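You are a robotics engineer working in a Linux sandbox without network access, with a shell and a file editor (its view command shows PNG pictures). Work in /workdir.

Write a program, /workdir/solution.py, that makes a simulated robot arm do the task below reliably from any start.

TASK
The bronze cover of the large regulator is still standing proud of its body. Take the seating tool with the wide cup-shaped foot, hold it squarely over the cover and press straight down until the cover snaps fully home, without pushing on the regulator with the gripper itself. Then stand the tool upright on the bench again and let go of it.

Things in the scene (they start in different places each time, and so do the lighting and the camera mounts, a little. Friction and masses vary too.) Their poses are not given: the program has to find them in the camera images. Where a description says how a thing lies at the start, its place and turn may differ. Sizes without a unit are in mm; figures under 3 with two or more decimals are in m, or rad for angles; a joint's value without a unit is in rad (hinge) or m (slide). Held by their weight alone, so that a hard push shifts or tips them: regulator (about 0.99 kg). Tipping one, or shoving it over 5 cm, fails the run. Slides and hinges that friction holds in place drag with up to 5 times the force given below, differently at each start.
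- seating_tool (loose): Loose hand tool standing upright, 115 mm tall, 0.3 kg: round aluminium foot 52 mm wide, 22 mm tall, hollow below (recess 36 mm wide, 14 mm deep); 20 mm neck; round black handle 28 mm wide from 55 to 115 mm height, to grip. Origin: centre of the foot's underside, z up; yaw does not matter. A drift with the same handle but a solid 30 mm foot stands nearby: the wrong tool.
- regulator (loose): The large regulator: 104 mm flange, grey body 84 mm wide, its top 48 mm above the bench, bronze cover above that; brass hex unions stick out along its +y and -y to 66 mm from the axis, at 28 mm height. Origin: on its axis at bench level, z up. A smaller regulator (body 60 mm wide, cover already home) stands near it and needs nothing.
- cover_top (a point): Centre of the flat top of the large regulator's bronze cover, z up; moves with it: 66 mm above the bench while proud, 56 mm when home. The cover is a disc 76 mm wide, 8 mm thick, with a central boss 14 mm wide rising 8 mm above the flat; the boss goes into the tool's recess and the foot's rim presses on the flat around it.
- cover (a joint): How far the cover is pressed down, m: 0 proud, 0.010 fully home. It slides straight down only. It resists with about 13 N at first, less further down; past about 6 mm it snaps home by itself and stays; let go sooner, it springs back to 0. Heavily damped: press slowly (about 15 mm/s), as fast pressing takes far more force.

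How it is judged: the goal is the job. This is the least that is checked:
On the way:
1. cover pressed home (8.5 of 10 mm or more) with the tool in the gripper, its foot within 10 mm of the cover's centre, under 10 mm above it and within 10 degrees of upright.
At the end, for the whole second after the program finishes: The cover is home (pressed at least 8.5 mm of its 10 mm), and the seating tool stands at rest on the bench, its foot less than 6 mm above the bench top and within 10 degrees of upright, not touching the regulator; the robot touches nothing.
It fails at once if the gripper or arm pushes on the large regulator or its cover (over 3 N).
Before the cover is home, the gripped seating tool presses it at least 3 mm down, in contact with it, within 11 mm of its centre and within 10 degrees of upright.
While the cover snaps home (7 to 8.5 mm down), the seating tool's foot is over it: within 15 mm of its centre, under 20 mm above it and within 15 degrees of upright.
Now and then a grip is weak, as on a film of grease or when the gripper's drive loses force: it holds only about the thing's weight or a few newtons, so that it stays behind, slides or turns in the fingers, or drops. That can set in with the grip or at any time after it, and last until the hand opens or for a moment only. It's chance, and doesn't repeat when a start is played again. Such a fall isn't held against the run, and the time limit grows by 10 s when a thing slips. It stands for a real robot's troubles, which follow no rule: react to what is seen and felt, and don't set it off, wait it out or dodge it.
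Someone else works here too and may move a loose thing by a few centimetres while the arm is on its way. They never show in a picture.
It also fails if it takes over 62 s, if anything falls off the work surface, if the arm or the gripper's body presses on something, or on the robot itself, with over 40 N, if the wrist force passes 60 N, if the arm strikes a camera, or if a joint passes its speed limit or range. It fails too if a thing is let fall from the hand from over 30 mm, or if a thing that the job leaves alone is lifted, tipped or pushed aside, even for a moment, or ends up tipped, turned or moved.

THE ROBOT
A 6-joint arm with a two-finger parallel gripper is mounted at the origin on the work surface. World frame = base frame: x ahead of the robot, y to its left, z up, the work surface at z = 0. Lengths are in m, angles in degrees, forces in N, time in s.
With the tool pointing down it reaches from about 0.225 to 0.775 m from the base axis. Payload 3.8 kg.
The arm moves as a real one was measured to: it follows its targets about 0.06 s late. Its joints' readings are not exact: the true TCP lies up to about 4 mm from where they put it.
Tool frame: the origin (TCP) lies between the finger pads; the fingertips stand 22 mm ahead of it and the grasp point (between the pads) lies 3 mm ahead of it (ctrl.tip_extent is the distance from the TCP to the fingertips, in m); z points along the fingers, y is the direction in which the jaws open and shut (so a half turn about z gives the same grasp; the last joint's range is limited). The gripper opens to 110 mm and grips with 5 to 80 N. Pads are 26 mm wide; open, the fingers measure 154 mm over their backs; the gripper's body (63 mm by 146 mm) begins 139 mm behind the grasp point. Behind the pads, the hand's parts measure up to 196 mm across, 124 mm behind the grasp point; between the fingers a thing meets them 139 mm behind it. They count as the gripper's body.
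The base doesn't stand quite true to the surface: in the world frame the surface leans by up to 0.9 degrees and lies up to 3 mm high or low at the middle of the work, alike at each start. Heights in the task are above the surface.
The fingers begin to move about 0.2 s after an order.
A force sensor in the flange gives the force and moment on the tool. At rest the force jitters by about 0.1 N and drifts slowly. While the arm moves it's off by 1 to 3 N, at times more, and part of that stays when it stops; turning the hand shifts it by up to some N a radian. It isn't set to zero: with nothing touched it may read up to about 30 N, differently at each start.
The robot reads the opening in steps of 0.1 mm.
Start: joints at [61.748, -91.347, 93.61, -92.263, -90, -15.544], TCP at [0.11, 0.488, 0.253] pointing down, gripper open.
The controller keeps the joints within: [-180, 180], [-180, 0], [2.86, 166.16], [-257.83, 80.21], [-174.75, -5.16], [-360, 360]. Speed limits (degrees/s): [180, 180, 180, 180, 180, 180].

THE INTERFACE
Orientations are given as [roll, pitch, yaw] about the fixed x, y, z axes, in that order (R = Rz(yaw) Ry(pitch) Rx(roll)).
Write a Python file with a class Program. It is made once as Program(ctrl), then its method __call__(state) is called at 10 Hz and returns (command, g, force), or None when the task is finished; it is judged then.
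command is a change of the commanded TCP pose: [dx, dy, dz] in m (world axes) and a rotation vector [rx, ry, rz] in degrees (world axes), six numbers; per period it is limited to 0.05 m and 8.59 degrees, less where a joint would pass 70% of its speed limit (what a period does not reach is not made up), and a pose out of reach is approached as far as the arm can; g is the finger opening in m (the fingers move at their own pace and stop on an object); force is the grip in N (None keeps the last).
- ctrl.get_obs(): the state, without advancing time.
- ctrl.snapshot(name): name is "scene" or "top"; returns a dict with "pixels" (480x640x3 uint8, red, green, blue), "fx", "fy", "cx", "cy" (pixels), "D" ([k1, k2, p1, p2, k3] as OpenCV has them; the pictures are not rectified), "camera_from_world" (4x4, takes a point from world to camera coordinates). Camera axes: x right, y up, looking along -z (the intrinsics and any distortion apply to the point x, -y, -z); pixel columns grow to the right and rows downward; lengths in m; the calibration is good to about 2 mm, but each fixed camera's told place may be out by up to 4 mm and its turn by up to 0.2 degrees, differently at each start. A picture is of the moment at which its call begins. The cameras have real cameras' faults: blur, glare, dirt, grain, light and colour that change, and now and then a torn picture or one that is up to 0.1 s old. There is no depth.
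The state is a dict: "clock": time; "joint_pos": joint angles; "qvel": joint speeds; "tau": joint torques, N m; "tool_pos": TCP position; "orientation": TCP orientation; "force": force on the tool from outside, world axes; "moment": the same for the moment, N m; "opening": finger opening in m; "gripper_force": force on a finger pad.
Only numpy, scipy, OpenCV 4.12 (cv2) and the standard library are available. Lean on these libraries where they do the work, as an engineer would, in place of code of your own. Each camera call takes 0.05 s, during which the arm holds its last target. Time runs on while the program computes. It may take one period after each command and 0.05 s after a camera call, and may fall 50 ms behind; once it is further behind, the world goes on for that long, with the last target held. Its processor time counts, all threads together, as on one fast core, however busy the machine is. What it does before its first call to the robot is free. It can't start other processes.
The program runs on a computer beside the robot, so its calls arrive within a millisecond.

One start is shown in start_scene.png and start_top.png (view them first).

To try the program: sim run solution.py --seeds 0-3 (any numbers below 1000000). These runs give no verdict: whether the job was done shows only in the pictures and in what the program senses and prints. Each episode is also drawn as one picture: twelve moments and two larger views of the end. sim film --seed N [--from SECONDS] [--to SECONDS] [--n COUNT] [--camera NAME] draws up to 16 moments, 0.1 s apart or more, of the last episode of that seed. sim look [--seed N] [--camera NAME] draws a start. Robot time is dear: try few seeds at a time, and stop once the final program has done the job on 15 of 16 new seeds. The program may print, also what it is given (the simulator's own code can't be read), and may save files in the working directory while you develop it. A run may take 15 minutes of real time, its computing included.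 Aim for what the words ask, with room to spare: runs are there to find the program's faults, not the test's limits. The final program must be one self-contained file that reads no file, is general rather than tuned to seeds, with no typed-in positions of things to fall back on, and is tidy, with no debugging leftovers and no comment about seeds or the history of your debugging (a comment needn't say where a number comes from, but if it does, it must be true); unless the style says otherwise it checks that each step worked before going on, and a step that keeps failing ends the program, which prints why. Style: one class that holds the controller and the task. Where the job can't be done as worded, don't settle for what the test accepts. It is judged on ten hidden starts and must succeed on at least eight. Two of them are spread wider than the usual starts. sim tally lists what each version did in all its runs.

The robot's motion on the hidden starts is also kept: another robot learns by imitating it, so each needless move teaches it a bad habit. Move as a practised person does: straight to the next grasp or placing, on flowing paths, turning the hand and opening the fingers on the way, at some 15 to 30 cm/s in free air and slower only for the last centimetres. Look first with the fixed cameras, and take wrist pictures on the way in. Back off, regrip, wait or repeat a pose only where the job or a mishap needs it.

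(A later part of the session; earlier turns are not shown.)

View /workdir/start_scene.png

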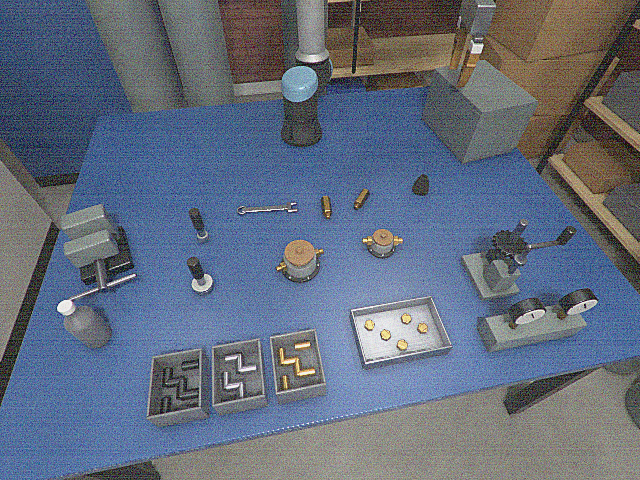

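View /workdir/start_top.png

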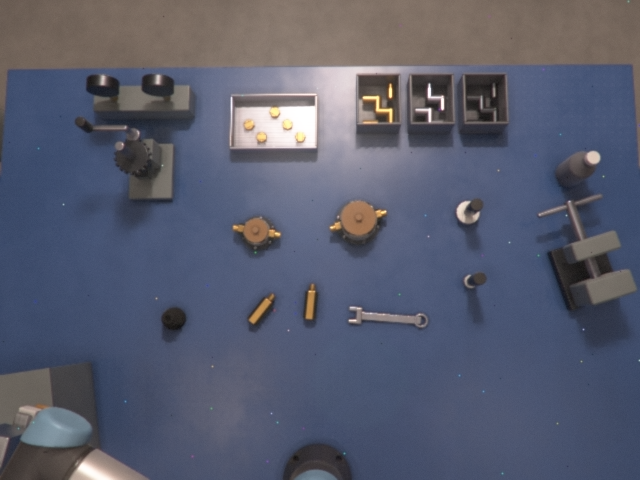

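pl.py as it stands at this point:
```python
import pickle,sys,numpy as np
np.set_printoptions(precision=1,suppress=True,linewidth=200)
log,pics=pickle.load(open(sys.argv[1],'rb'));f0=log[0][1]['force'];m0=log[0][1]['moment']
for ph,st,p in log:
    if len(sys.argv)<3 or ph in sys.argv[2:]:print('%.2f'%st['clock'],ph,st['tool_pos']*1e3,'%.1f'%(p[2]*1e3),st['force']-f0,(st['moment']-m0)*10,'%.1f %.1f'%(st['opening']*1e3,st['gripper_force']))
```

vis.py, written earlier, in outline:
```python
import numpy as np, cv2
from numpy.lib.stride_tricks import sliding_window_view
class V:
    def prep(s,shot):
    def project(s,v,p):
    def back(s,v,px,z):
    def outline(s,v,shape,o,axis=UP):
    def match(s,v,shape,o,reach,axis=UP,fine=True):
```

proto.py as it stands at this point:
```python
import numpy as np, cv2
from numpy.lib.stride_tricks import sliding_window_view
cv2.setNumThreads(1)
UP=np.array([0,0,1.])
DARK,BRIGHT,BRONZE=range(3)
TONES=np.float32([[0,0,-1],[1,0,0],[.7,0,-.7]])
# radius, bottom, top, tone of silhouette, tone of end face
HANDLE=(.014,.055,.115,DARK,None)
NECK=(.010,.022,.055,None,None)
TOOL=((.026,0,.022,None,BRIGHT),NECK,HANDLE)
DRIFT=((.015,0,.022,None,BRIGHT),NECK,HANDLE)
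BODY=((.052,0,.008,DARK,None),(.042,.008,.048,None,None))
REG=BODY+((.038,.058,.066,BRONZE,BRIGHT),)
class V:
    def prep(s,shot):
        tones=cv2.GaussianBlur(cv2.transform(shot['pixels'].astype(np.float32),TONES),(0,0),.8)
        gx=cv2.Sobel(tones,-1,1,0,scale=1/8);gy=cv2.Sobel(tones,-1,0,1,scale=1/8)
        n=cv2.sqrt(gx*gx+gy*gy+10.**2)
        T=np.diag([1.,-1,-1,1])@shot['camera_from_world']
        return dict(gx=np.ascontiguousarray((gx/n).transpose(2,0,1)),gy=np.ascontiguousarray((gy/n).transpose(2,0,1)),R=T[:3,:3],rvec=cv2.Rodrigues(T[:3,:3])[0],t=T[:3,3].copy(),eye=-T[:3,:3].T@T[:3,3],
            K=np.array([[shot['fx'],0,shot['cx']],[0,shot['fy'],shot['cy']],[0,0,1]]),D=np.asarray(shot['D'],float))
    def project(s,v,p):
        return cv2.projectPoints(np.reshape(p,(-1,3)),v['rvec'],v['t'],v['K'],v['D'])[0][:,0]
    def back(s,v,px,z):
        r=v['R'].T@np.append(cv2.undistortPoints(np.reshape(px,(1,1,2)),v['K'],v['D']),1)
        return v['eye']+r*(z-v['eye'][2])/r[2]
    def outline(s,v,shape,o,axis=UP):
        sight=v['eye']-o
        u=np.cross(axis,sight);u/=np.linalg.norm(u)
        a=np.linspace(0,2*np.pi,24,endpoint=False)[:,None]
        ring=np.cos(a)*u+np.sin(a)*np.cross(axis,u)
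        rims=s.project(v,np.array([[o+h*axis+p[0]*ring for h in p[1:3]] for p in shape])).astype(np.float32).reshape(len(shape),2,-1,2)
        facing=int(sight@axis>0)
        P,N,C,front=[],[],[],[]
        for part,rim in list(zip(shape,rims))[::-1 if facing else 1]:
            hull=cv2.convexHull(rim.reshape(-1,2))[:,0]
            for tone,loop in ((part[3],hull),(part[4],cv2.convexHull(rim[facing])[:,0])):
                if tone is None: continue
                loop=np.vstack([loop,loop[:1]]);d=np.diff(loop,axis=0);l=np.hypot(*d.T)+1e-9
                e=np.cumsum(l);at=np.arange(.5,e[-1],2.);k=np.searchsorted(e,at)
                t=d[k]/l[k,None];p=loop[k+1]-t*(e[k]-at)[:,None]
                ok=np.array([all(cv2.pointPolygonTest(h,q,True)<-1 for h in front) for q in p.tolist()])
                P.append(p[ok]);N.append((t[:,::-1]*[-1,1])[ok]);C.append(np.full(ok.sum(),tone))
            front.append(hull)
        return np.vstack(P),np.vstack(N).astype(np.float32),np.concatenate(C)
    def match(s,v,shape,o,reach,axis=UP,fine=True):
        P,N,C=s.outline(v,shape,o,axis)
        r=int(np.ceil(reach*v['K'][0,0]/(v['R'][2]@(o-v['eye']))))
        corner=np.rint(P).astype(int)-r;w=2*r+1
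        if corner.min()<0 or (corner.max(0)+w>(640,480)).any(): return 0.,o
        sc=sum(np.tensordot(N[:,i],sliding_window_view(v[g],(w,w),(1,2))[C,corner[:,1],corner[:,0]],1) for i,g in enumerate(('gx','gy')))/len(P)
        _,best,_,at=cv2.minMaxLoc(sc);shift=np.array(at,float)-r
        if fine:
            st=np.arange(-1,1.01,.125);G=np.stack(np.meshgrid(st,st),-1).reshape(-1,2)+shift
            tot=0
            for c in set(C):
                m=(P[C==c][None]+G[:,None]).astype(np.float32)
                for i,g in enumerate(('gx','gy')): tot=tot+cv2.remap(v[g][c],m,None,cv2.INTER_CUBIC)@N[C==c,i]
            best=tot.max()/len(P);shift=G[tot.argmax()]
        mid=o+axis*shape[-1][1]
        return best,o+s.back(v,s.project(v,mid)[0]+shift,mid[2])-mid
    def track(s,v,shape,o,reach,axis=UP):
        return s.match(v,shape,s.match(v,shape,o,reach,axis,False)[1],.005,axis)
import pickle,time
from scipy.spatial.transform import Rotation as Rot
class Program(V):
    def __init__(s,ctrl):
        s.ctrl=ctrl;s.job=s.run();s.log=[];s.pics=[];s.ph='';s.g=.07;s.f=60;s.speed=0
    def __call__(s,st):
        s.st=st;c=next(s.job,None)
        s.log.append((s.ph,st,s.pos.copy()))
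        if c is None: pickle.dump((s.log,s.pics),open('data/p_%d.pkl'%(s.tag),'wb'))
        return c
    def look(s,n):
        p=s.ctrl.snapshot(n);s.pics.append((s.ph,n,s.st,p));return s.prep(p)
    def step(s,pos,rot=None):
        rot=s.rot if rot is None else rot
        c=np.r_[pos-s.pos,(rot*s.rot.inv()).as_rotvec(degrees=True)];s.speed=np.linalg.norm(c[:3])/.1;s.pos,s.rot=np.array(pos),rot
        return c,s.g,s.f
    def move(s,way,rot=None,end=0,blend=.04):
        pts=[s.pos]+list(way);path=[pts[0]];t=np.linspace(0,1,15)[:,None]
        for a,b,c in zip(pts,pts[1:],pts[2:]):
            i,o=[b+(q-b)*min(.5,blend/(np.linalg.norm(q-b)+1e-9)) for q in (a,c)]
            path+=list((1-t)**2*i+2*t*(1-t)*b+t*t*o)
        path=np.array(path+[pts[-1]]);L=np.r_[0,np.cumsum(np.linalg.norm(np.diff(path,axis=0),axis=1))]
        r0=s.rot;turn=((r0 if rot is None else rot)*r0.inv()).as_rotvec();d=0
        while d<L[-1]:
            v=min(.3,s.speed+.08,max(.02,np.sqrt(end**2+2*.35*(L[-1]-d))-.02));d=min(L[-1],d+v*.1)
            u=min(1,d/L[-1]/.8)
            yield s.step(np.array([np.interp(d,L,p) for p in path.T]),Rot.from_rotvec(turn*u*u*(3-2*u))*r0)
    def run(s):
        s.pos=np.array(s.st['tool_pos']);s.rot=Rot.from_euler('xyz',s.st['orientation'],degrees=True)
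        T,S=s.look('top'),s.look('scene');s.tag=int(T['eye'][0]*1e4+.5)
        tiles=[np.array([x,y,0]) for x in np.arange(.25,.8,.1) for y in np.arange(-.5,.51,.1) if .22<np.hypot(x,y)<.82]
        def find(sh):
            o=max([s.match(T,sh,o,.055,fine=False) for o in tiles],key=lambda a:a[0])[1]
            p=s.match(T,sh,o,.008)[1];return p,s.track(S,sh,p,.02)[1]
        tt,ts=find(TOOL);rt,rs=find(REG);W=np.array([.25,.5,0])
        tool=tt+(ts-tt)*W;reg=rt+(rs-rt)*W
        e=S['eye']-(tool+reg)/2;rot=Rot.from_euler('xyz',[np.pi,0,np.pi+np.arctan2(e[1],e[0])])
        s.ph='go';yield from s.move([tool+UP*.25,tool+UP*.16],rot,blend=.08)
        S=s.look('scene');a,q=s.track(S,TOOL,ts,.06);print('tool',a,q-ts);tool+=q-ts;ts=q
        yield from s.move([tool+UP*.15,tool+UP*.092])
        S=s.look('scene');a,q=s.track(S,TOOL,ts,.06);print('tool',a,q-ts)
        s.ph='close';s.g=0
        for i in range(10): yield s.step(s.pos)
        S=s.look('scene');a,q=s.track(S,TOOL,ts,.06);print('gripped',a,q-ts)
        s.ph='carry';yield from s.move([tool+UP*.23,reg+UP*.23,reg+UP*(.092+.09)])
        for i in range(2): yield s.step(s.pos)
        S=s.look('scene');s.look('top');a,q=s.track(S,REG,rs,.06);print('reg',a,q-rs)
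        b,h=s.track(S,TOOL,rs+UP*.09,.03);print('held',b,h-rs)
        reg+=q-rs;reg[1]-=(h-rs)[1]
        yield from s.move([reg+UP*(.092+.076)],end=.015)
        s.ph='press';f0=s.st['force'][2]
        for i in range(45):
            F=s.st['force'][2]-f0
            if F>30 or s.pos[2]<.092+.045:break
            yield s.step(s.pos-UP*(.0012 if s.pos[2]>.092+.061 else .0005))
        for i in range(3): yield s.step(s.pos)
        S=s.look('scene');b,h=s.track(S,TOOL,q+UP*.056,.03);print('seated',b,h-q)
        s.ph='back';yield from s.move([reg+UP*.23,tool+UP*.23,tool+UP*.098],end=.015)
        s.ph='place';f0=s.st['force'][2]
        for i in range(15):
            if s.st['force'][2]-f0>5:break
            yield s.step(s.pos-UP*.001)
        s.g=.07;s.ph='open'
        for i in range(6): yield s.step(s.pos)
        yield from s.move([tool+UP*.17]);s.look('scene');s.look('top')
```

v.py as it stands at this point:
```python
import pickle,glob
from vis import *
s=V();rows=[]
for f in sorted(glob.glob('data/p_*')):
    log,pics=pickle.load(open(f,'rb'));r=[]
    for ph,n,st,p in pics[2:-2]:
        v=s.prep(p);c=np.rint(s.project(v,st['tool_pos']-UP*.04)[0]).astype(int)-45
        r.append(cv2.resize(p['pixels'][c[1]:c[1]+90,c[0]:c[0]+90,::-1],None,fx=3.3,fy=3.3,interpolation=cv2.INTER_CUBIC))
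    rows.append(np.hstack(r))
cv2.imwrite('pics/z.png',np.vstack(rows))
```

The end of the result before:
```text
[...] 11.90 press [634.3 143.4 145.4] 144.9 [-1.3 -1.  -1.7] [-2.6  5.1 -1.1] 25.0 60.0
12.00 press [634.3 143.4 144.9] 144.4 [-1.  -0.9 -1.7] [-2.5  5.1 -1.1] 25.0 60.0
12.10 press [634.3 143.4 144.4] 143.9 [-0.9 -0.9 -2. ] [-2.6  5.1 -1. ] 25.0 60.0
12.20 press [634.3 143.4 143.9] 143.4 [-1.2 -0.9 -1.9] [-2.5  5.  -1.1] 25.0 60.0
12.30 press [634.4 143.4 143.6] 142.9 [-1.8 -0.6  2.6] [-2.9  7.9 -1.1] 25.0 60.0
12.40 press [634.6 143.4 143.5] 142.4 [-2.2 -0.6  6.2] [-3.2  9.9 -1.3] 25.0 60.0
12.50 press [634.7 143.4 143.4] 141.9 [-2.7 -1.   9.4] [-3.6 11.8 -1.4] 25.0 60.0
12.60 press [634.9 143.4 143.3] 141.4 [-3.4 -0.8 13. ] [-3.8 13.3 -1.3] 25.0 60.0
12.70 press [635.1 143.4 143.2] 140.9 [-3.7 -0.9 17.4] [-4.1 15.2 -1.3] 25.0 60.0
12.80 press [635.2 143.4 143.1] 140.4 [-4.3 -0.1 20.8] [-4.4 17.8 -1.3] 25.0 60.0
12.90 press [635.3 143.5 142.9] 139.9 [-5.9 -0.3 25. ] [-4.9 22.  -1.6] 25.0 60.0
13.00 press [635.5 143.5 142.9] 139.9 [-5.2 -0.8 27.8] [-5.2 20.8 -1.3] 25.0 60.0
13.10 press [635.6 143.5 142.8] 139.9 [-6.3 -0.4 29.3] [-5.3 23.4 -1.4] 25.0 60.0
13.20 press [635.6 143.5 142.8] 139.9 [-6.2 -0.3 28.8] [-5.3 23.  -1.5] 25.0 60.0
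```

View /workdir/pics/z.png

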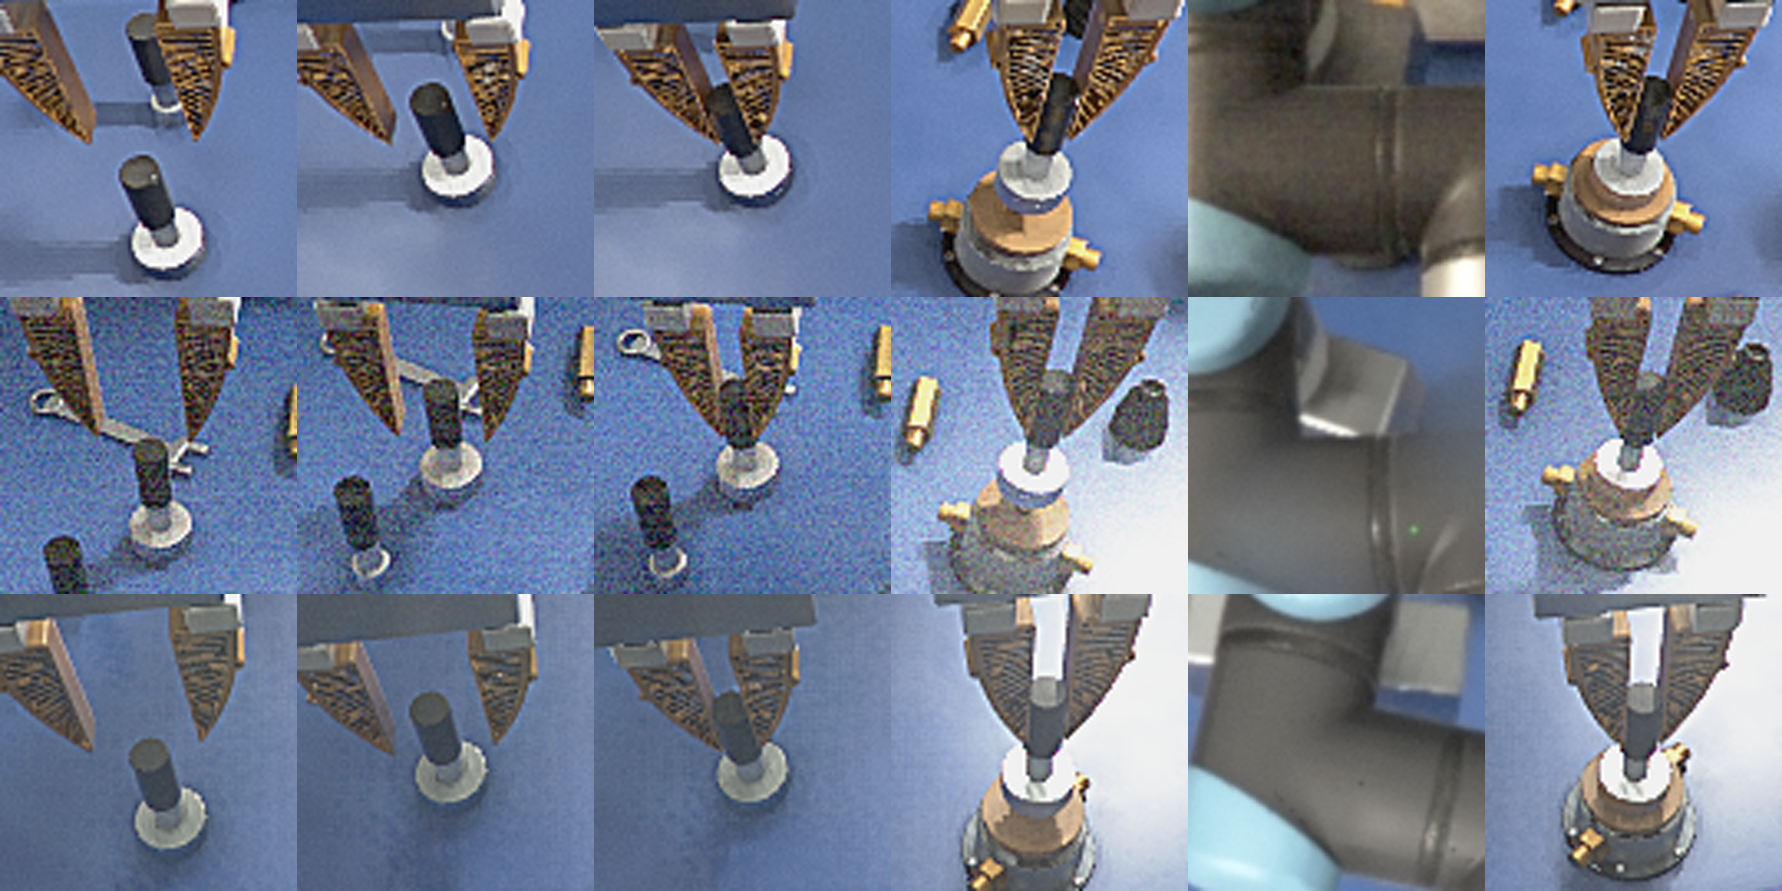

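```bash
cd /workdir; python3 - <<'E'
src=open('proto.py').read()
i=src.index("        s.ph='close'")
src=src[:i].replace("data/p_","data/l_")+'''        s.ph='close';s.g=0;s.f=12
        for i in range(7): yield s.step(s.pos)
        s.ph='fric';f0=s.st['force'][2]
        for i in range(16):
            if s.st['force'][2]-f0>40:break
            yield s.step(s.pos-UP*.0005)
        s.g=.07
        for i in range(4): yield s.step(s.pos)
        s.ph='tip';s.f=30
        yield from s.move([tool+UP*.125])
        side=rot.apply([0,1,0]);side*=np.sign(side[1])*(1 if s.tag!=3287 else -1)
        yield from s.move([tool+UP*.125+side*.06,tool+UP*.125+side*.085,tool+UP*.25+side*.085],blend=.01)
        yield from s.move([np.array([.2,-.33,.28])])
        s.look('scene');s.look('top')
'''
open('lay.py','w').write(src)
E
sim run lay.py --seeds 0-1; for f in data/l_*; do python3 pl.py $f fric|cut -c1-100; done
cat > v.py <<'E'
import pickle,glob
from vis import *
rows=[]
for f in sorted(glob.glob('data/l_*')):
    log,pics=pickle.load(open(f,'rb'))
    rows.append(np.hstack([cv2.resize(p[3]['pixels'][y:y+150,x:x+200,::-1],None,fx=4,fy=4,interpolation=cv2.INTER_CUBIC) for p,(x,y) in zip(pics[-2:],((170,180),(290,160)))]))
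cv2.imwrite('pics/z.png',np.vstack(rows))
E
python3 v.py
```

View /workdir/pics/z.png

```text
seed 0: ran (11.86 s, 0.06 s of it while the program computed)
  peaks (forces smoothed over 0.04 s; joint_speed as a share of its limit): {'wrist_N': 24.93, 'joint_speed': 0.31}
  printed:
    tool 0.96097183 [ 0.00036983 -0.00039589  0.        ]
    tool 0.9595425 [-0.00036983  0.00039589  0.        ]
seed 1: ran (13.15 s, 0.05 s of it while the program computed)
  peaks (forces smoothed over 0.04 s; joint_speed as a share of its limit): {'wrist_N': 24.26, 'joint_speed': 0.26}
  printed:
    tool 0.94108933 [0.00000000e+00 1.16573418e-15 0.00000000e+00]
    tool 0.9339412 [-6.59570757e-05 -2.90452707e-04  0.00000000e+00]
seed 0 drawn, picture: /workdir/pics/film_13_0.png
seed 1 drawn, picture: /workdir/pics/film_13_1.png
2 run
5.06 fric [ 454.1 -157.6   92. ] 91.5 [ 3.8 -5.   0.5] [ 0.1 -5.6 -1.6] 26.1 12.0
5.16 fric [ 454.2 -157.6   91.9] 91.0 [ 2.9 -4.4  4.2] [ 2.9 -4.5 -1.6] 26.1 12.0
5.26 fric [ 454.3 -157.7   91.7] 90.5 [ 2.3 -3.2  9.9] [ 6.8 -1.1 -1.5] 26.1 12.0
5.36 fric [ 454.5 -157.7   91.5] 90.0 [ 1.  -1.9 15.3] [10.4  2.5 -1.5] 26.1 12.0
5.46 fric [ 454.6 -157.8   91.3] 89.5 [-0.4 -1.5 20. ] [13.3  6.3 -1.5] 26.1 12.0
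5.56 fric [ 454.8 -157.8   91.1] 89.0 [-0.8 -0.7 24.3] [14.7  8.9 -1.6] 26.1 12.0
5.66 fric [ 454.8 -157.9   90.7] 88.5 [-0.7 -0.5 24.7] [14.6  8.7 -1.5] 26.1 12.0
5.76 fric [ 454.9 -158.    90.2] 88.0 [-0.2 -0.8 23.9] [14.5  6.6 -1.5] 26.1 12.0
5.86 fric [ 454.9 -157.9   89.7] 87.5 [-0.1 -0.3 24. ] [14.3  6.2 -1.4] 26.1 12.0
5.96 fric [ 455.  -157.9   89.3] 87.0 [ 0.5 -0.6 22.9] [13.8  4.5 -1.5] 26.1 12.0
6.06 fric [ 455.  -157.9   88.8] 86.5 [ 0.5 -0.4 23.9] [14.1  4.5 -1.6] 26.2 12.0
6.16 fric [ 455.  -157.9   88.3] 86.0 [ 0.7 -0.3 23.5] [14.3  3.2 -1.3] 26.2 12.0
6.26 fric [ 455.1 -157.9   87.8] 85.5 [ 0.7 -0.3 24.3] [14.9  3.  -1.4] 26.2 12.0
6.36 fric [ 455.1 -157.9   87.3] 85.0 [ 1.3 -0.2 24. ] [15.3  1.9 -1.3] 26.2 12.0
6.46 fric [ 455.1 -157.9   86.8] 84.5 [ 1.6 -0.2 24. ] [15.3  0.9 -1.3] 26.2 12.0
6.56 fric [ 455.1 -157.9   86.3] 84.0 [ 1.6 -0.8 23.2] [14.4 -0.1 -1.4] 26.2 12.0
6.66 fric [ 455.2 -157.9   85.8] 84.0 [ 2.5 -0.2 23.6] [14.5 -1.4 -1.3] 26.2 12.0
6.76 fric [ 455.2 -157.9   85.6] 84.0 [ 2.2 -0.1 24.3] [15.  -1.2 -1.4] 26.2 12.0
6.86 fric [ 455.2 -157.9   85.5] 84.0 [ 1.8 -0.1 23.8] [14.9 -1.1 -1.4] 26.2 12.0
6.96 fric [ 454.1 -157.6   84.2] 84.0 [ 3.3 -5.5  0.2] [-0.7 -5.  -1.5] 52.1 0.0
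5.65 fric [ 644.4 -234.1   91.8] 91.5 [-3.9  0.7 -0.5] [-1.1 -0.6  0.9] 26.1 12.0
5.75 fric [ 644.5 -234.1   91.8] 91.0 [-4.2  1.6  2.3] [0.7 1.2 0.9] 26.1 12.0
5.85 fric [ 644.6 -234.1   91.6] 90.5 [-5.5  1.9  6. ] [3.1 4.6 0.8] 26.1 12.0
5.95 fric [ 644.7 -234.2   91.4] 90.0 [-6.1  2.2  8.6] [3.4 5.6 0.9] 26.2 12.0
6.05 fric [ 644.8 -234.2   91.3] 89.5 [-6.5  2.4 12.1] [4.3 7.4 0.8] 26.1 12.0
6.15 fric [ 644.9 -234.3   91.1] 89.0 [-7.2  2.7 15.1] [5.3 9.  0.8] 26.1 12.0
6.25 fric [ 645.  -234.4   90.9] 88.5 [-7.9  3.2 18.4] [ 6.1 10.7  0.8] 26.1 12.0
6.35 fric [ 645.2 -234.4   90.7] 88.0 [-8.6  3.1 20.6] [ 7.2 12.5  0.9] 26.1 12.0
6.45 fric [ 645.2 -234.5   90.5] 87.5 [-8.9  3.3 22.5] [ 7.2 13.8  0.8] 26.1 12.0
6.55 fric [ 645.3 -234.6   90.3] 87.0 [-8.8  3.9 23.5] [ 7.8 13.9  0.8] 26.1 12.0
6.65 fric [ 645.4 -234.5   89.7] 86.5 [-8.5  3.8 23.5] [ 7.5 12.8  0.8] 26.1 12.0
6.75 fric [ 645.4 -234.5   89.2] 86.0 [-7.9  3.9 23.6] [ 7.9 11.5  0.8] 26.1 12.0
6.85 fric [ 645.5 -234.5   88.8] 85.5 [-7.9  4.2 24.2] [ 8.3 11.1  0.8] 26.1 12.0
6.95 fric [ 645.5 -234.5   88.3] 85.0 [-7.4  4.2 23.6] [7.9 9.6 0.9] 26.1 12.0
7.05 fric [ 645.6 -234.5   87.8] 84.5 [-6.6  3.7 23.1] [7.7 8.4 0.9] 26.1 12.0
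7.15 fric [ 645.6 -234.5   87.4] 84.0 [-6.7  4.1 24.6] [8. 8. 1.] 26.1 12.0
7.25 fric [ 645.6 -234.5   86.9] 84.0 [-6.7  3.7 24. ] [8.  7.1 0.9] 26.2 12.0
7.35 fric [ 645.6 -234.5   86.6] 84.0 [-6.8  3.5 24.4] [8.2 7.1 0.9] 26.2 12.0
7.45 fric [ 645.6 -234.5   86.6] 84.0 [-6.4  3.7 24.2] [8.1 6.9 0.9] 26.2 12.0
7.55 fric [ 644.5 -234.1   84.4] 84.0 [-4.2  0.2  0. ] [-1.6  0.   0.8] 52.1 0.0
```

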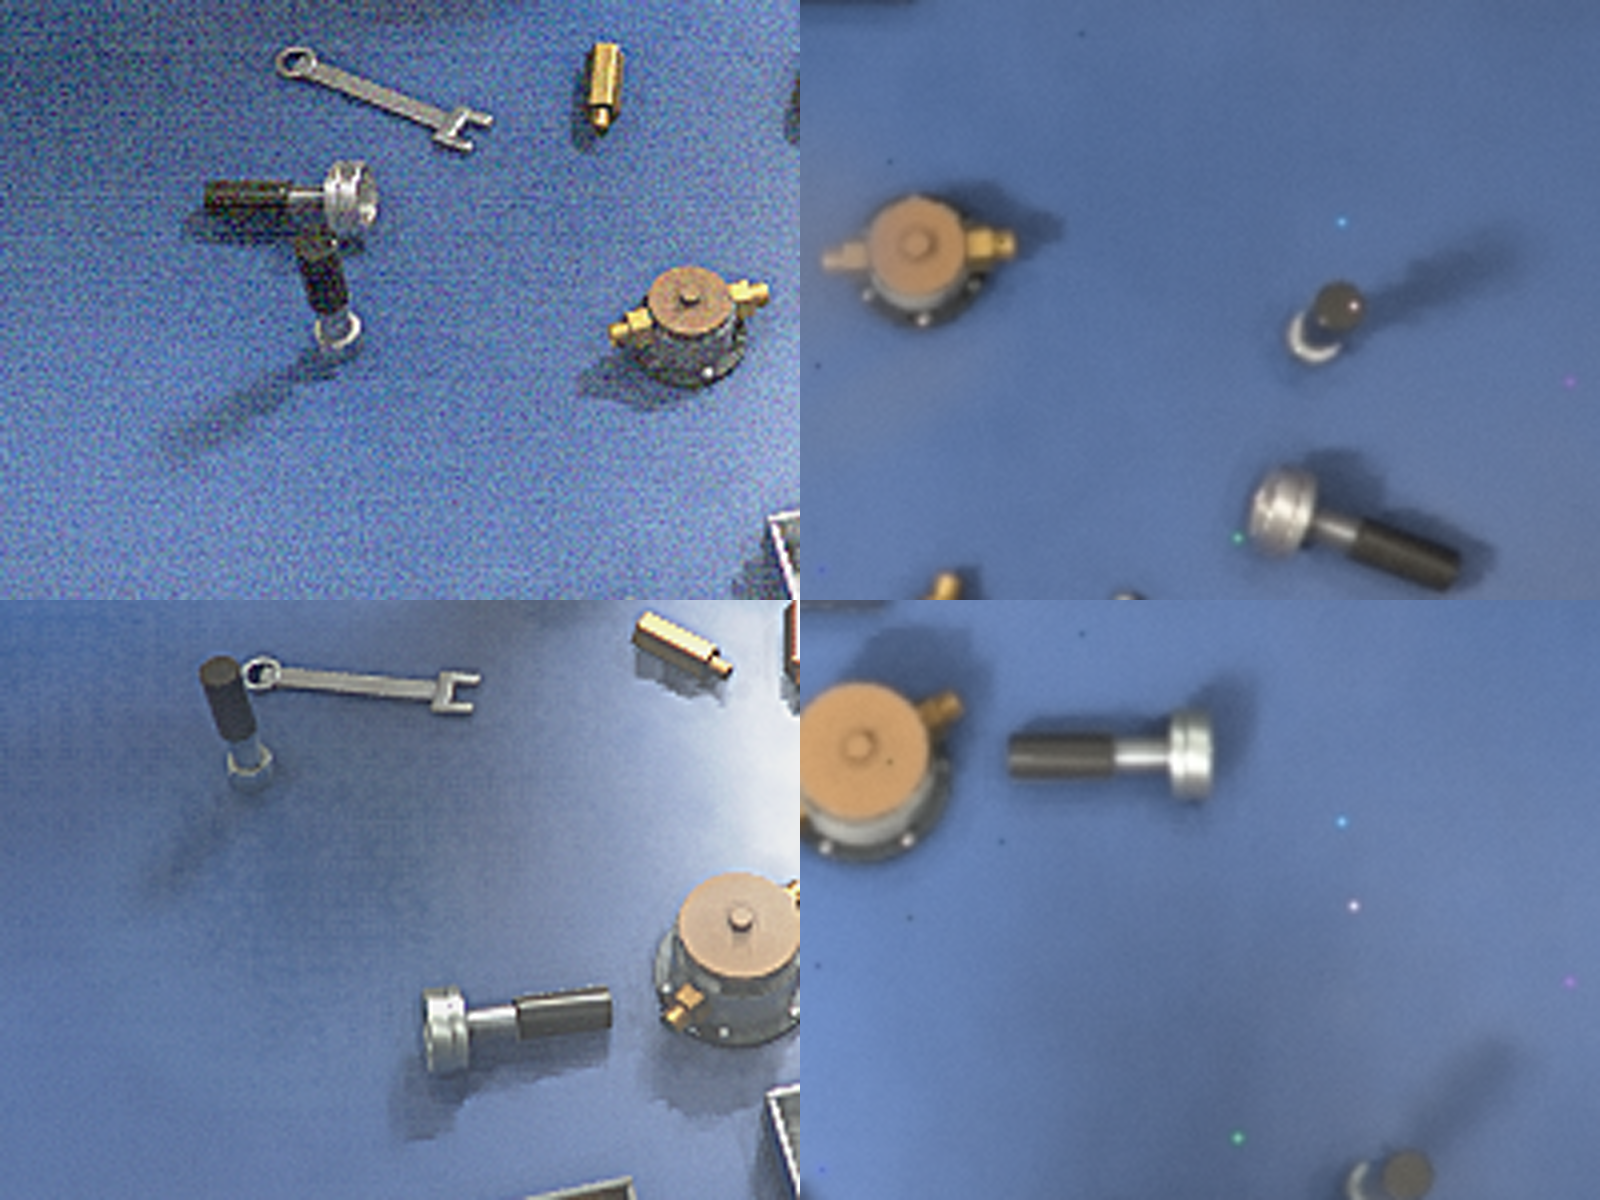

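```bash
cd /workdir; cat > t2.py <<'E'
import vis
from vis import *
import pickle,time,glob
from scipy.spatial.transform import Rotation as Rot
vis.TONES=np.float32([[0,0,-1],[1,0,0],[.7,0,-.7],[-1,0,0]]);BLACK=3
np.set_printoptions(precision=1,suppress=True)
s=V()
tiles=[np.array([x,y,0]) for x in np.arange(.25,.8,.1) for y in np.arange(-.5,.51,.1) if .22<np.hypot(x,y)<.82]
def find(T,S,sh):
    o=max([s.match(T,sh,o,.055,fine=False) for o in tiles],key=lambda a:a[0])[1]
    a,p=s.match(T,sh,o,.008);b,q=s.track(S,sh,p,.02);return a,b,p,q
HOME=BODY+((.038,.048,.056,BRONZE,BRIGHT),)
for f in sorted(glob.glob('data/p_*')):
    log,pics=pickle.load(open(f,'rb'));v=[s.prep(p[3]) for p in pics];print(f)
    ts=find(v[0],v[1],TOOL)[3];rs=find(v[0],v[1],REG)[3];ts=s.track(v[3],TOOL,ts,.05)[1]
    for nm,sh in (('tool',TOOL),('black',TOOL[:2]+((.014,.055,.115,BLACK,None),)),('foot',TOOL[:2]+((.014,.055,.115,None,None),))):
        for k,o in ((4,ts),(5,rs+UP*.094),(7,rs+UP*.056)):
            a,p=s.track(v[k],sh,o,.05)
            print('  ',nm,k,'%.2f'%a,(p-o)*1e3,' '.join('%.2f'%s.track(v[k],sh,o,.03,Rot.from_euler('y',t,degrees=True).apply(UP))[0] for t in (-12,-8,-4,0,4,8,12)))
    for k in (1,5,7,8):print('  proud/home',k,[('%.2f'%a,(p-rs)*1e3) for a,p in (s.track(v[k],sh,rs,.06) for sh in (REG,HOME))])
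    print('  small',sorted([(round(float(sum(find(v[0],v[1],((fl,0,.008,DARK,None),(.03,.008,h-.008,None,None),(r,h-.008,h,BRONZE,BRIGHT)))[:2])),2),r,h,fl) for r in(.026,.028) for h in (.04,.046,.052) for fl in (.037,.04)])[-3:])
LY=((.026,0,.022,BRIGHT,None),NECK,HANDLE)
for f in sorted(glob.glob('data/l_*'))+['data/p_3287.pkl']:
    log,pics=pickle.load(open(f,'rb'));S,T=[s.prep(p[3]) for p in pics[-2:]];t=time.time()
    ax=lambda h,e=-.128:np.array([np.cos(h)*np.cos(e),np.sin(h)*np.cos(e),np.sin(e)])
    c=sorted([s.match(T,LY,o+UP*.028,.055,ax(h),False)+(h,) for o in tiles for h in np.radians(range(0,360,15))],key=lambda a:-a[0]);print(f,time.time()-t)
    for a,o,h in c[:5]:
        a,o,h=max([s.match(T,LY,o,.015,ax(h+d))+(h+d,) for d in np.radians(range(-9,10,3))],key=lambda a:a[0])
        b,q=s.track(S,LY,o,.02,ax(h));print('  %.2f %.2f'%(a,b),o*1e3,(q-o)*1e3,np.degrees(h),'flat %.2f'%s.track(S,LY,o,.02,ax(h,0))[0])
E
OMP_NUM_THREADS=1 python3 t2.py
```

```text
data/p_3264.pkl
   tool 4 0.70 [-0.  0. -0.] 0.50 0.58 0.66 0.70 0.70 0.61 0.53
   tool 5 0.67 [ 0.4 -1.6 -0. ] 0.47 0.63 0.69 0.67 0.52 0.57 0.54
   tool 7 0.55 [ 5.2 -1.6  0. ] 0.48 0.54 0.54 0.55 0.56 0.51 0.52
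   black 4 0.80 [-0.7  1.5  0. ] 0.68 0.74 0.77 0.80 0.78 0.69 0.57
   black 5 0.70 [ 1.  -0.7 -0. ] 0.47 0.64 0.69 0.70 0.62 0.57 0.55
   black 7 0.69 [ 4.9 -1.1 -0. ] 0.37 0.48 0.58 0.69 0.68 0.49 0.55
   foot 4 1.01 [ 2.5 -0.1 -0. ] 0.97 0.99 1.00 1.01 1.01 1.02 1.00
   foot 5 0.98 [ 1.4  1.6 -0. ] 0.83 0.95 0.99 0.98 0.98 0.92 0.88
   foot 7 0.84 [ 3.6 -0.4 -0. ] 0.74 0.77 0.80 0.84 0.84 0.82 0.80
  proud/home 1 [('0.93', array([-0., -0.,  0.])), ('0.82', array([-2. ,  1.4, -0. ]))]
  proud/home 5 [('0.70', array([ 1. , -0.7,  0. ])), ('0.59', array([-2.1,  1.1, -0. ]))]
  proud/home 7 [('0.75', array([ 5.2, -3.8,  0. ])), ('0.78', array([ 0.7, -0.2, -0. ]))]
  proud/home 8 [('0.92', array([ 4.9, -3.7,  0. ])), ('0.93', array([-0., -0., -0.]))]
  small [(1.51, 0.026, 0.04, 0.04), (1.53, 0.026, 0.052, 0.04), (1.54, 0.026, 0.046, 0.04)]
data/p_3287.pkl
   tool 4 0.75 [0.4 2.  0. ] 0.53 0.61 0.71 0.75 0.76 0.65 0.64
   tool 5 0.63 [-1.1 -0.9 -0. ] 0.39 0.45 0.59 0.63 0.60 0.54 0.52
   tool 7 0.63 [ 0.2 -2.8  0. ] 0.46 0.50 0.58 0.63 0.59 0.54 0.61
   black 4 0.76 [1.3 1.5 0. ] 0.50 0.56 0.70 0.76 0.78 0.71 0.66
   black 5 0.67 [-1.5 -0.8 -0. ] 0.47 0.50 0.61 0.67 0.65 0.62 0.59
   black 7 0.67 [ 0.8 -2.3 -0. ] 0.48 0.54 0.61 0.67 0.64 0.58 0.66
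   foot 4 0.99 [ 0.1 -1.4 -0. ] 0.91 0.95 0.99 0.99 0.99 0.99 0.98
   foot 5 0.94 [-1.2  0.5 -0. ] 0.83 0.90 0.94 0.94 0.94 0.94 0.93
   foot 7 0.95 [-0.1 -0.6  0. ] 0.87 0.92 0.95 0.95 0.95 0.94 0.92
  proud/home 1 [('0.85', array([ 0., -0.,  0.])), ('0.71', array([-8.7,  5. , -0. ]))]
  proud/home 5 [('0.59', array([ 0., -0.,  0.])), ('0.37', array([-9. ,  5.8, -0. ]))]
  proud/home 7 [('0.65', array([ 5.4, -3.4,  0. ])), ('0.66', array([ 0.4, -0.2, -0. ]))]
  proud/home 8 [('0.80', array([ 6.2, -3.7,  0. ])), ('0.84', array([ 0.4, -0.2, -0. ]))]
  small [(1.4, 0.026, 0.052, 0.037), (1.45, 0.026, 0.046, 0.04), (1.46, 0.026, 0.052, 0.04)]
data/p_3304.pkl
   tool 4 0.64 [0.5 5.  0. ] 0.48 0.53 0.58 0.64 0.62 0.50 0.47
   tool 5 0.49 [ 2.  -0.3 -0. ] 0.35 0.35 0.44 0.49 0.48 0.43 0.50
   tool 7 0.52 [ 3.  -0.8 -0. ] 0.37 0.41 0.48 0.52 0.51 0.48 0.53
   black 4 0.70 [0.7 4.7 0. ] 0.55 0.61 0.63 0.70 0.67 0.60 0.59
   black 5 0.55 [ 2.4 -0.1 -0. ] 0.37 0.42 0.47 0.55 0.55 0.49 0.59
   black 7 0.59 [ 3.1 -0.6 -0. ] 0.36 0.44 0.53 0.59 0.58 0.55 0.62
   foot 4 0.98 [0.3 4.4 0. ] 0.91 0.95 0.97 0.98 0.97 0.94 0.95
   foot 5 0.81 [ 1.8  0.4 -0. ] 0.77 0.82 0.81 0.81 0.85 0.83 0.82
   foot 7 0.92 [ 3.2 -0.3 -0. ] 0.83 0.89 0.92 0.92 0.93 0.90 0.92
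  proud/home 1 [('0.76', array([-0.1, -0.3,  0. ])), ('0.61', array([-2.8,  2.4, -0. ]))]
  proud/home 5 [('0.58', array([ 0.2, -0.7,  0. ])), ('0.44', array([-2. ,  0.9, -0. ]))]
  proud/home 7 [('0.59', array([ 4.8, -1.6,  0. ])), ('0.61', array([ 0.3, -0.1, -0. ]))]
  proud/home 8 [('0.72', array([ 5.4, -2.1,  0. ])), ('0.74', array([ 0.3, -0.4, -0. ]))]
  small [(1.42, 0.026, 0.046, 0.04), (1.43, 0.026, 0.052, 0.04), (1.45, 0.026, 0.052, 0.037)]
data/l_3287.pkl 0.7506468296051025
  0.71 0.82 [ 439.6 -203.    28. ] [-7.4  0.2  0. ] 252.0 flat 0.69
  0.63 0.31 [ 799.  -241.7   28. ] [4.  5.1 0. ] 3.0000000000000004 flat 0.29
  0.71 0.74 [ 443.6 -204.2   28. ] [-8.6  1.   0. ] 248.99999999999997 flat 0.64
  0.52 0.36 [746.1 177.1  28. ] [8.5 6.3 0. ] 3.0000000000000004 flat 0.36
  0.47 0.27 [ 800.3 -149.7   28. ] [12.3 -2.   0. ] 345.0 flat 0.23
data/l_3304.pkl 0.7437434196472168
  0.74 0.79 [ 645.3 -183.2   28. ] [ 4.6 -3.3  0. ] 90.0 flat 0.64
  0.57 0.33 [ 795.4 -231.4   28. ] [10.8 -3.5  0. ] 0.0 flat 0.26
  0.66 0.56 [ 653.6 -181.4   28. ] [ 4.5 -5.2  0. ] 96.00000000000001 flat 0.45
  0.55 0.30 [640.4   2.1  28. ] [ 19.6 -20.    0. ] 273.0 flat 0.43
  0.48 0.24 [587.6 250.9  28. ] [ 0.9 -1.5 -0. ] 53.99999999999999 flat 0.22
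data/p_3287.pkl 0.7294049263000488
  0.63 0.28 [ 799. -242.   28.] [4.8 3.1 0. ] 3.0000000000000004 flat 0.28
  0.49 0.33 [352.2  -3.3  28. ] [-2.4 -8.1  0. ] 239.99999999999997 flat 0.31
  0.53 0.36 [746.1 177.1  28. ] [7.4 7.4 0. ] 3.0000000000000004 flat 0.35
  0.48 0.31 [ 800.3 -149.7   28. ] [12.9 -1.6  0. ] 345.0 flat 0.25
  0.63 0.29 [ 799.1 -242.1   28. ] [3.7 3.8 0. ] 3.0000000000000004 flat 0.28
```

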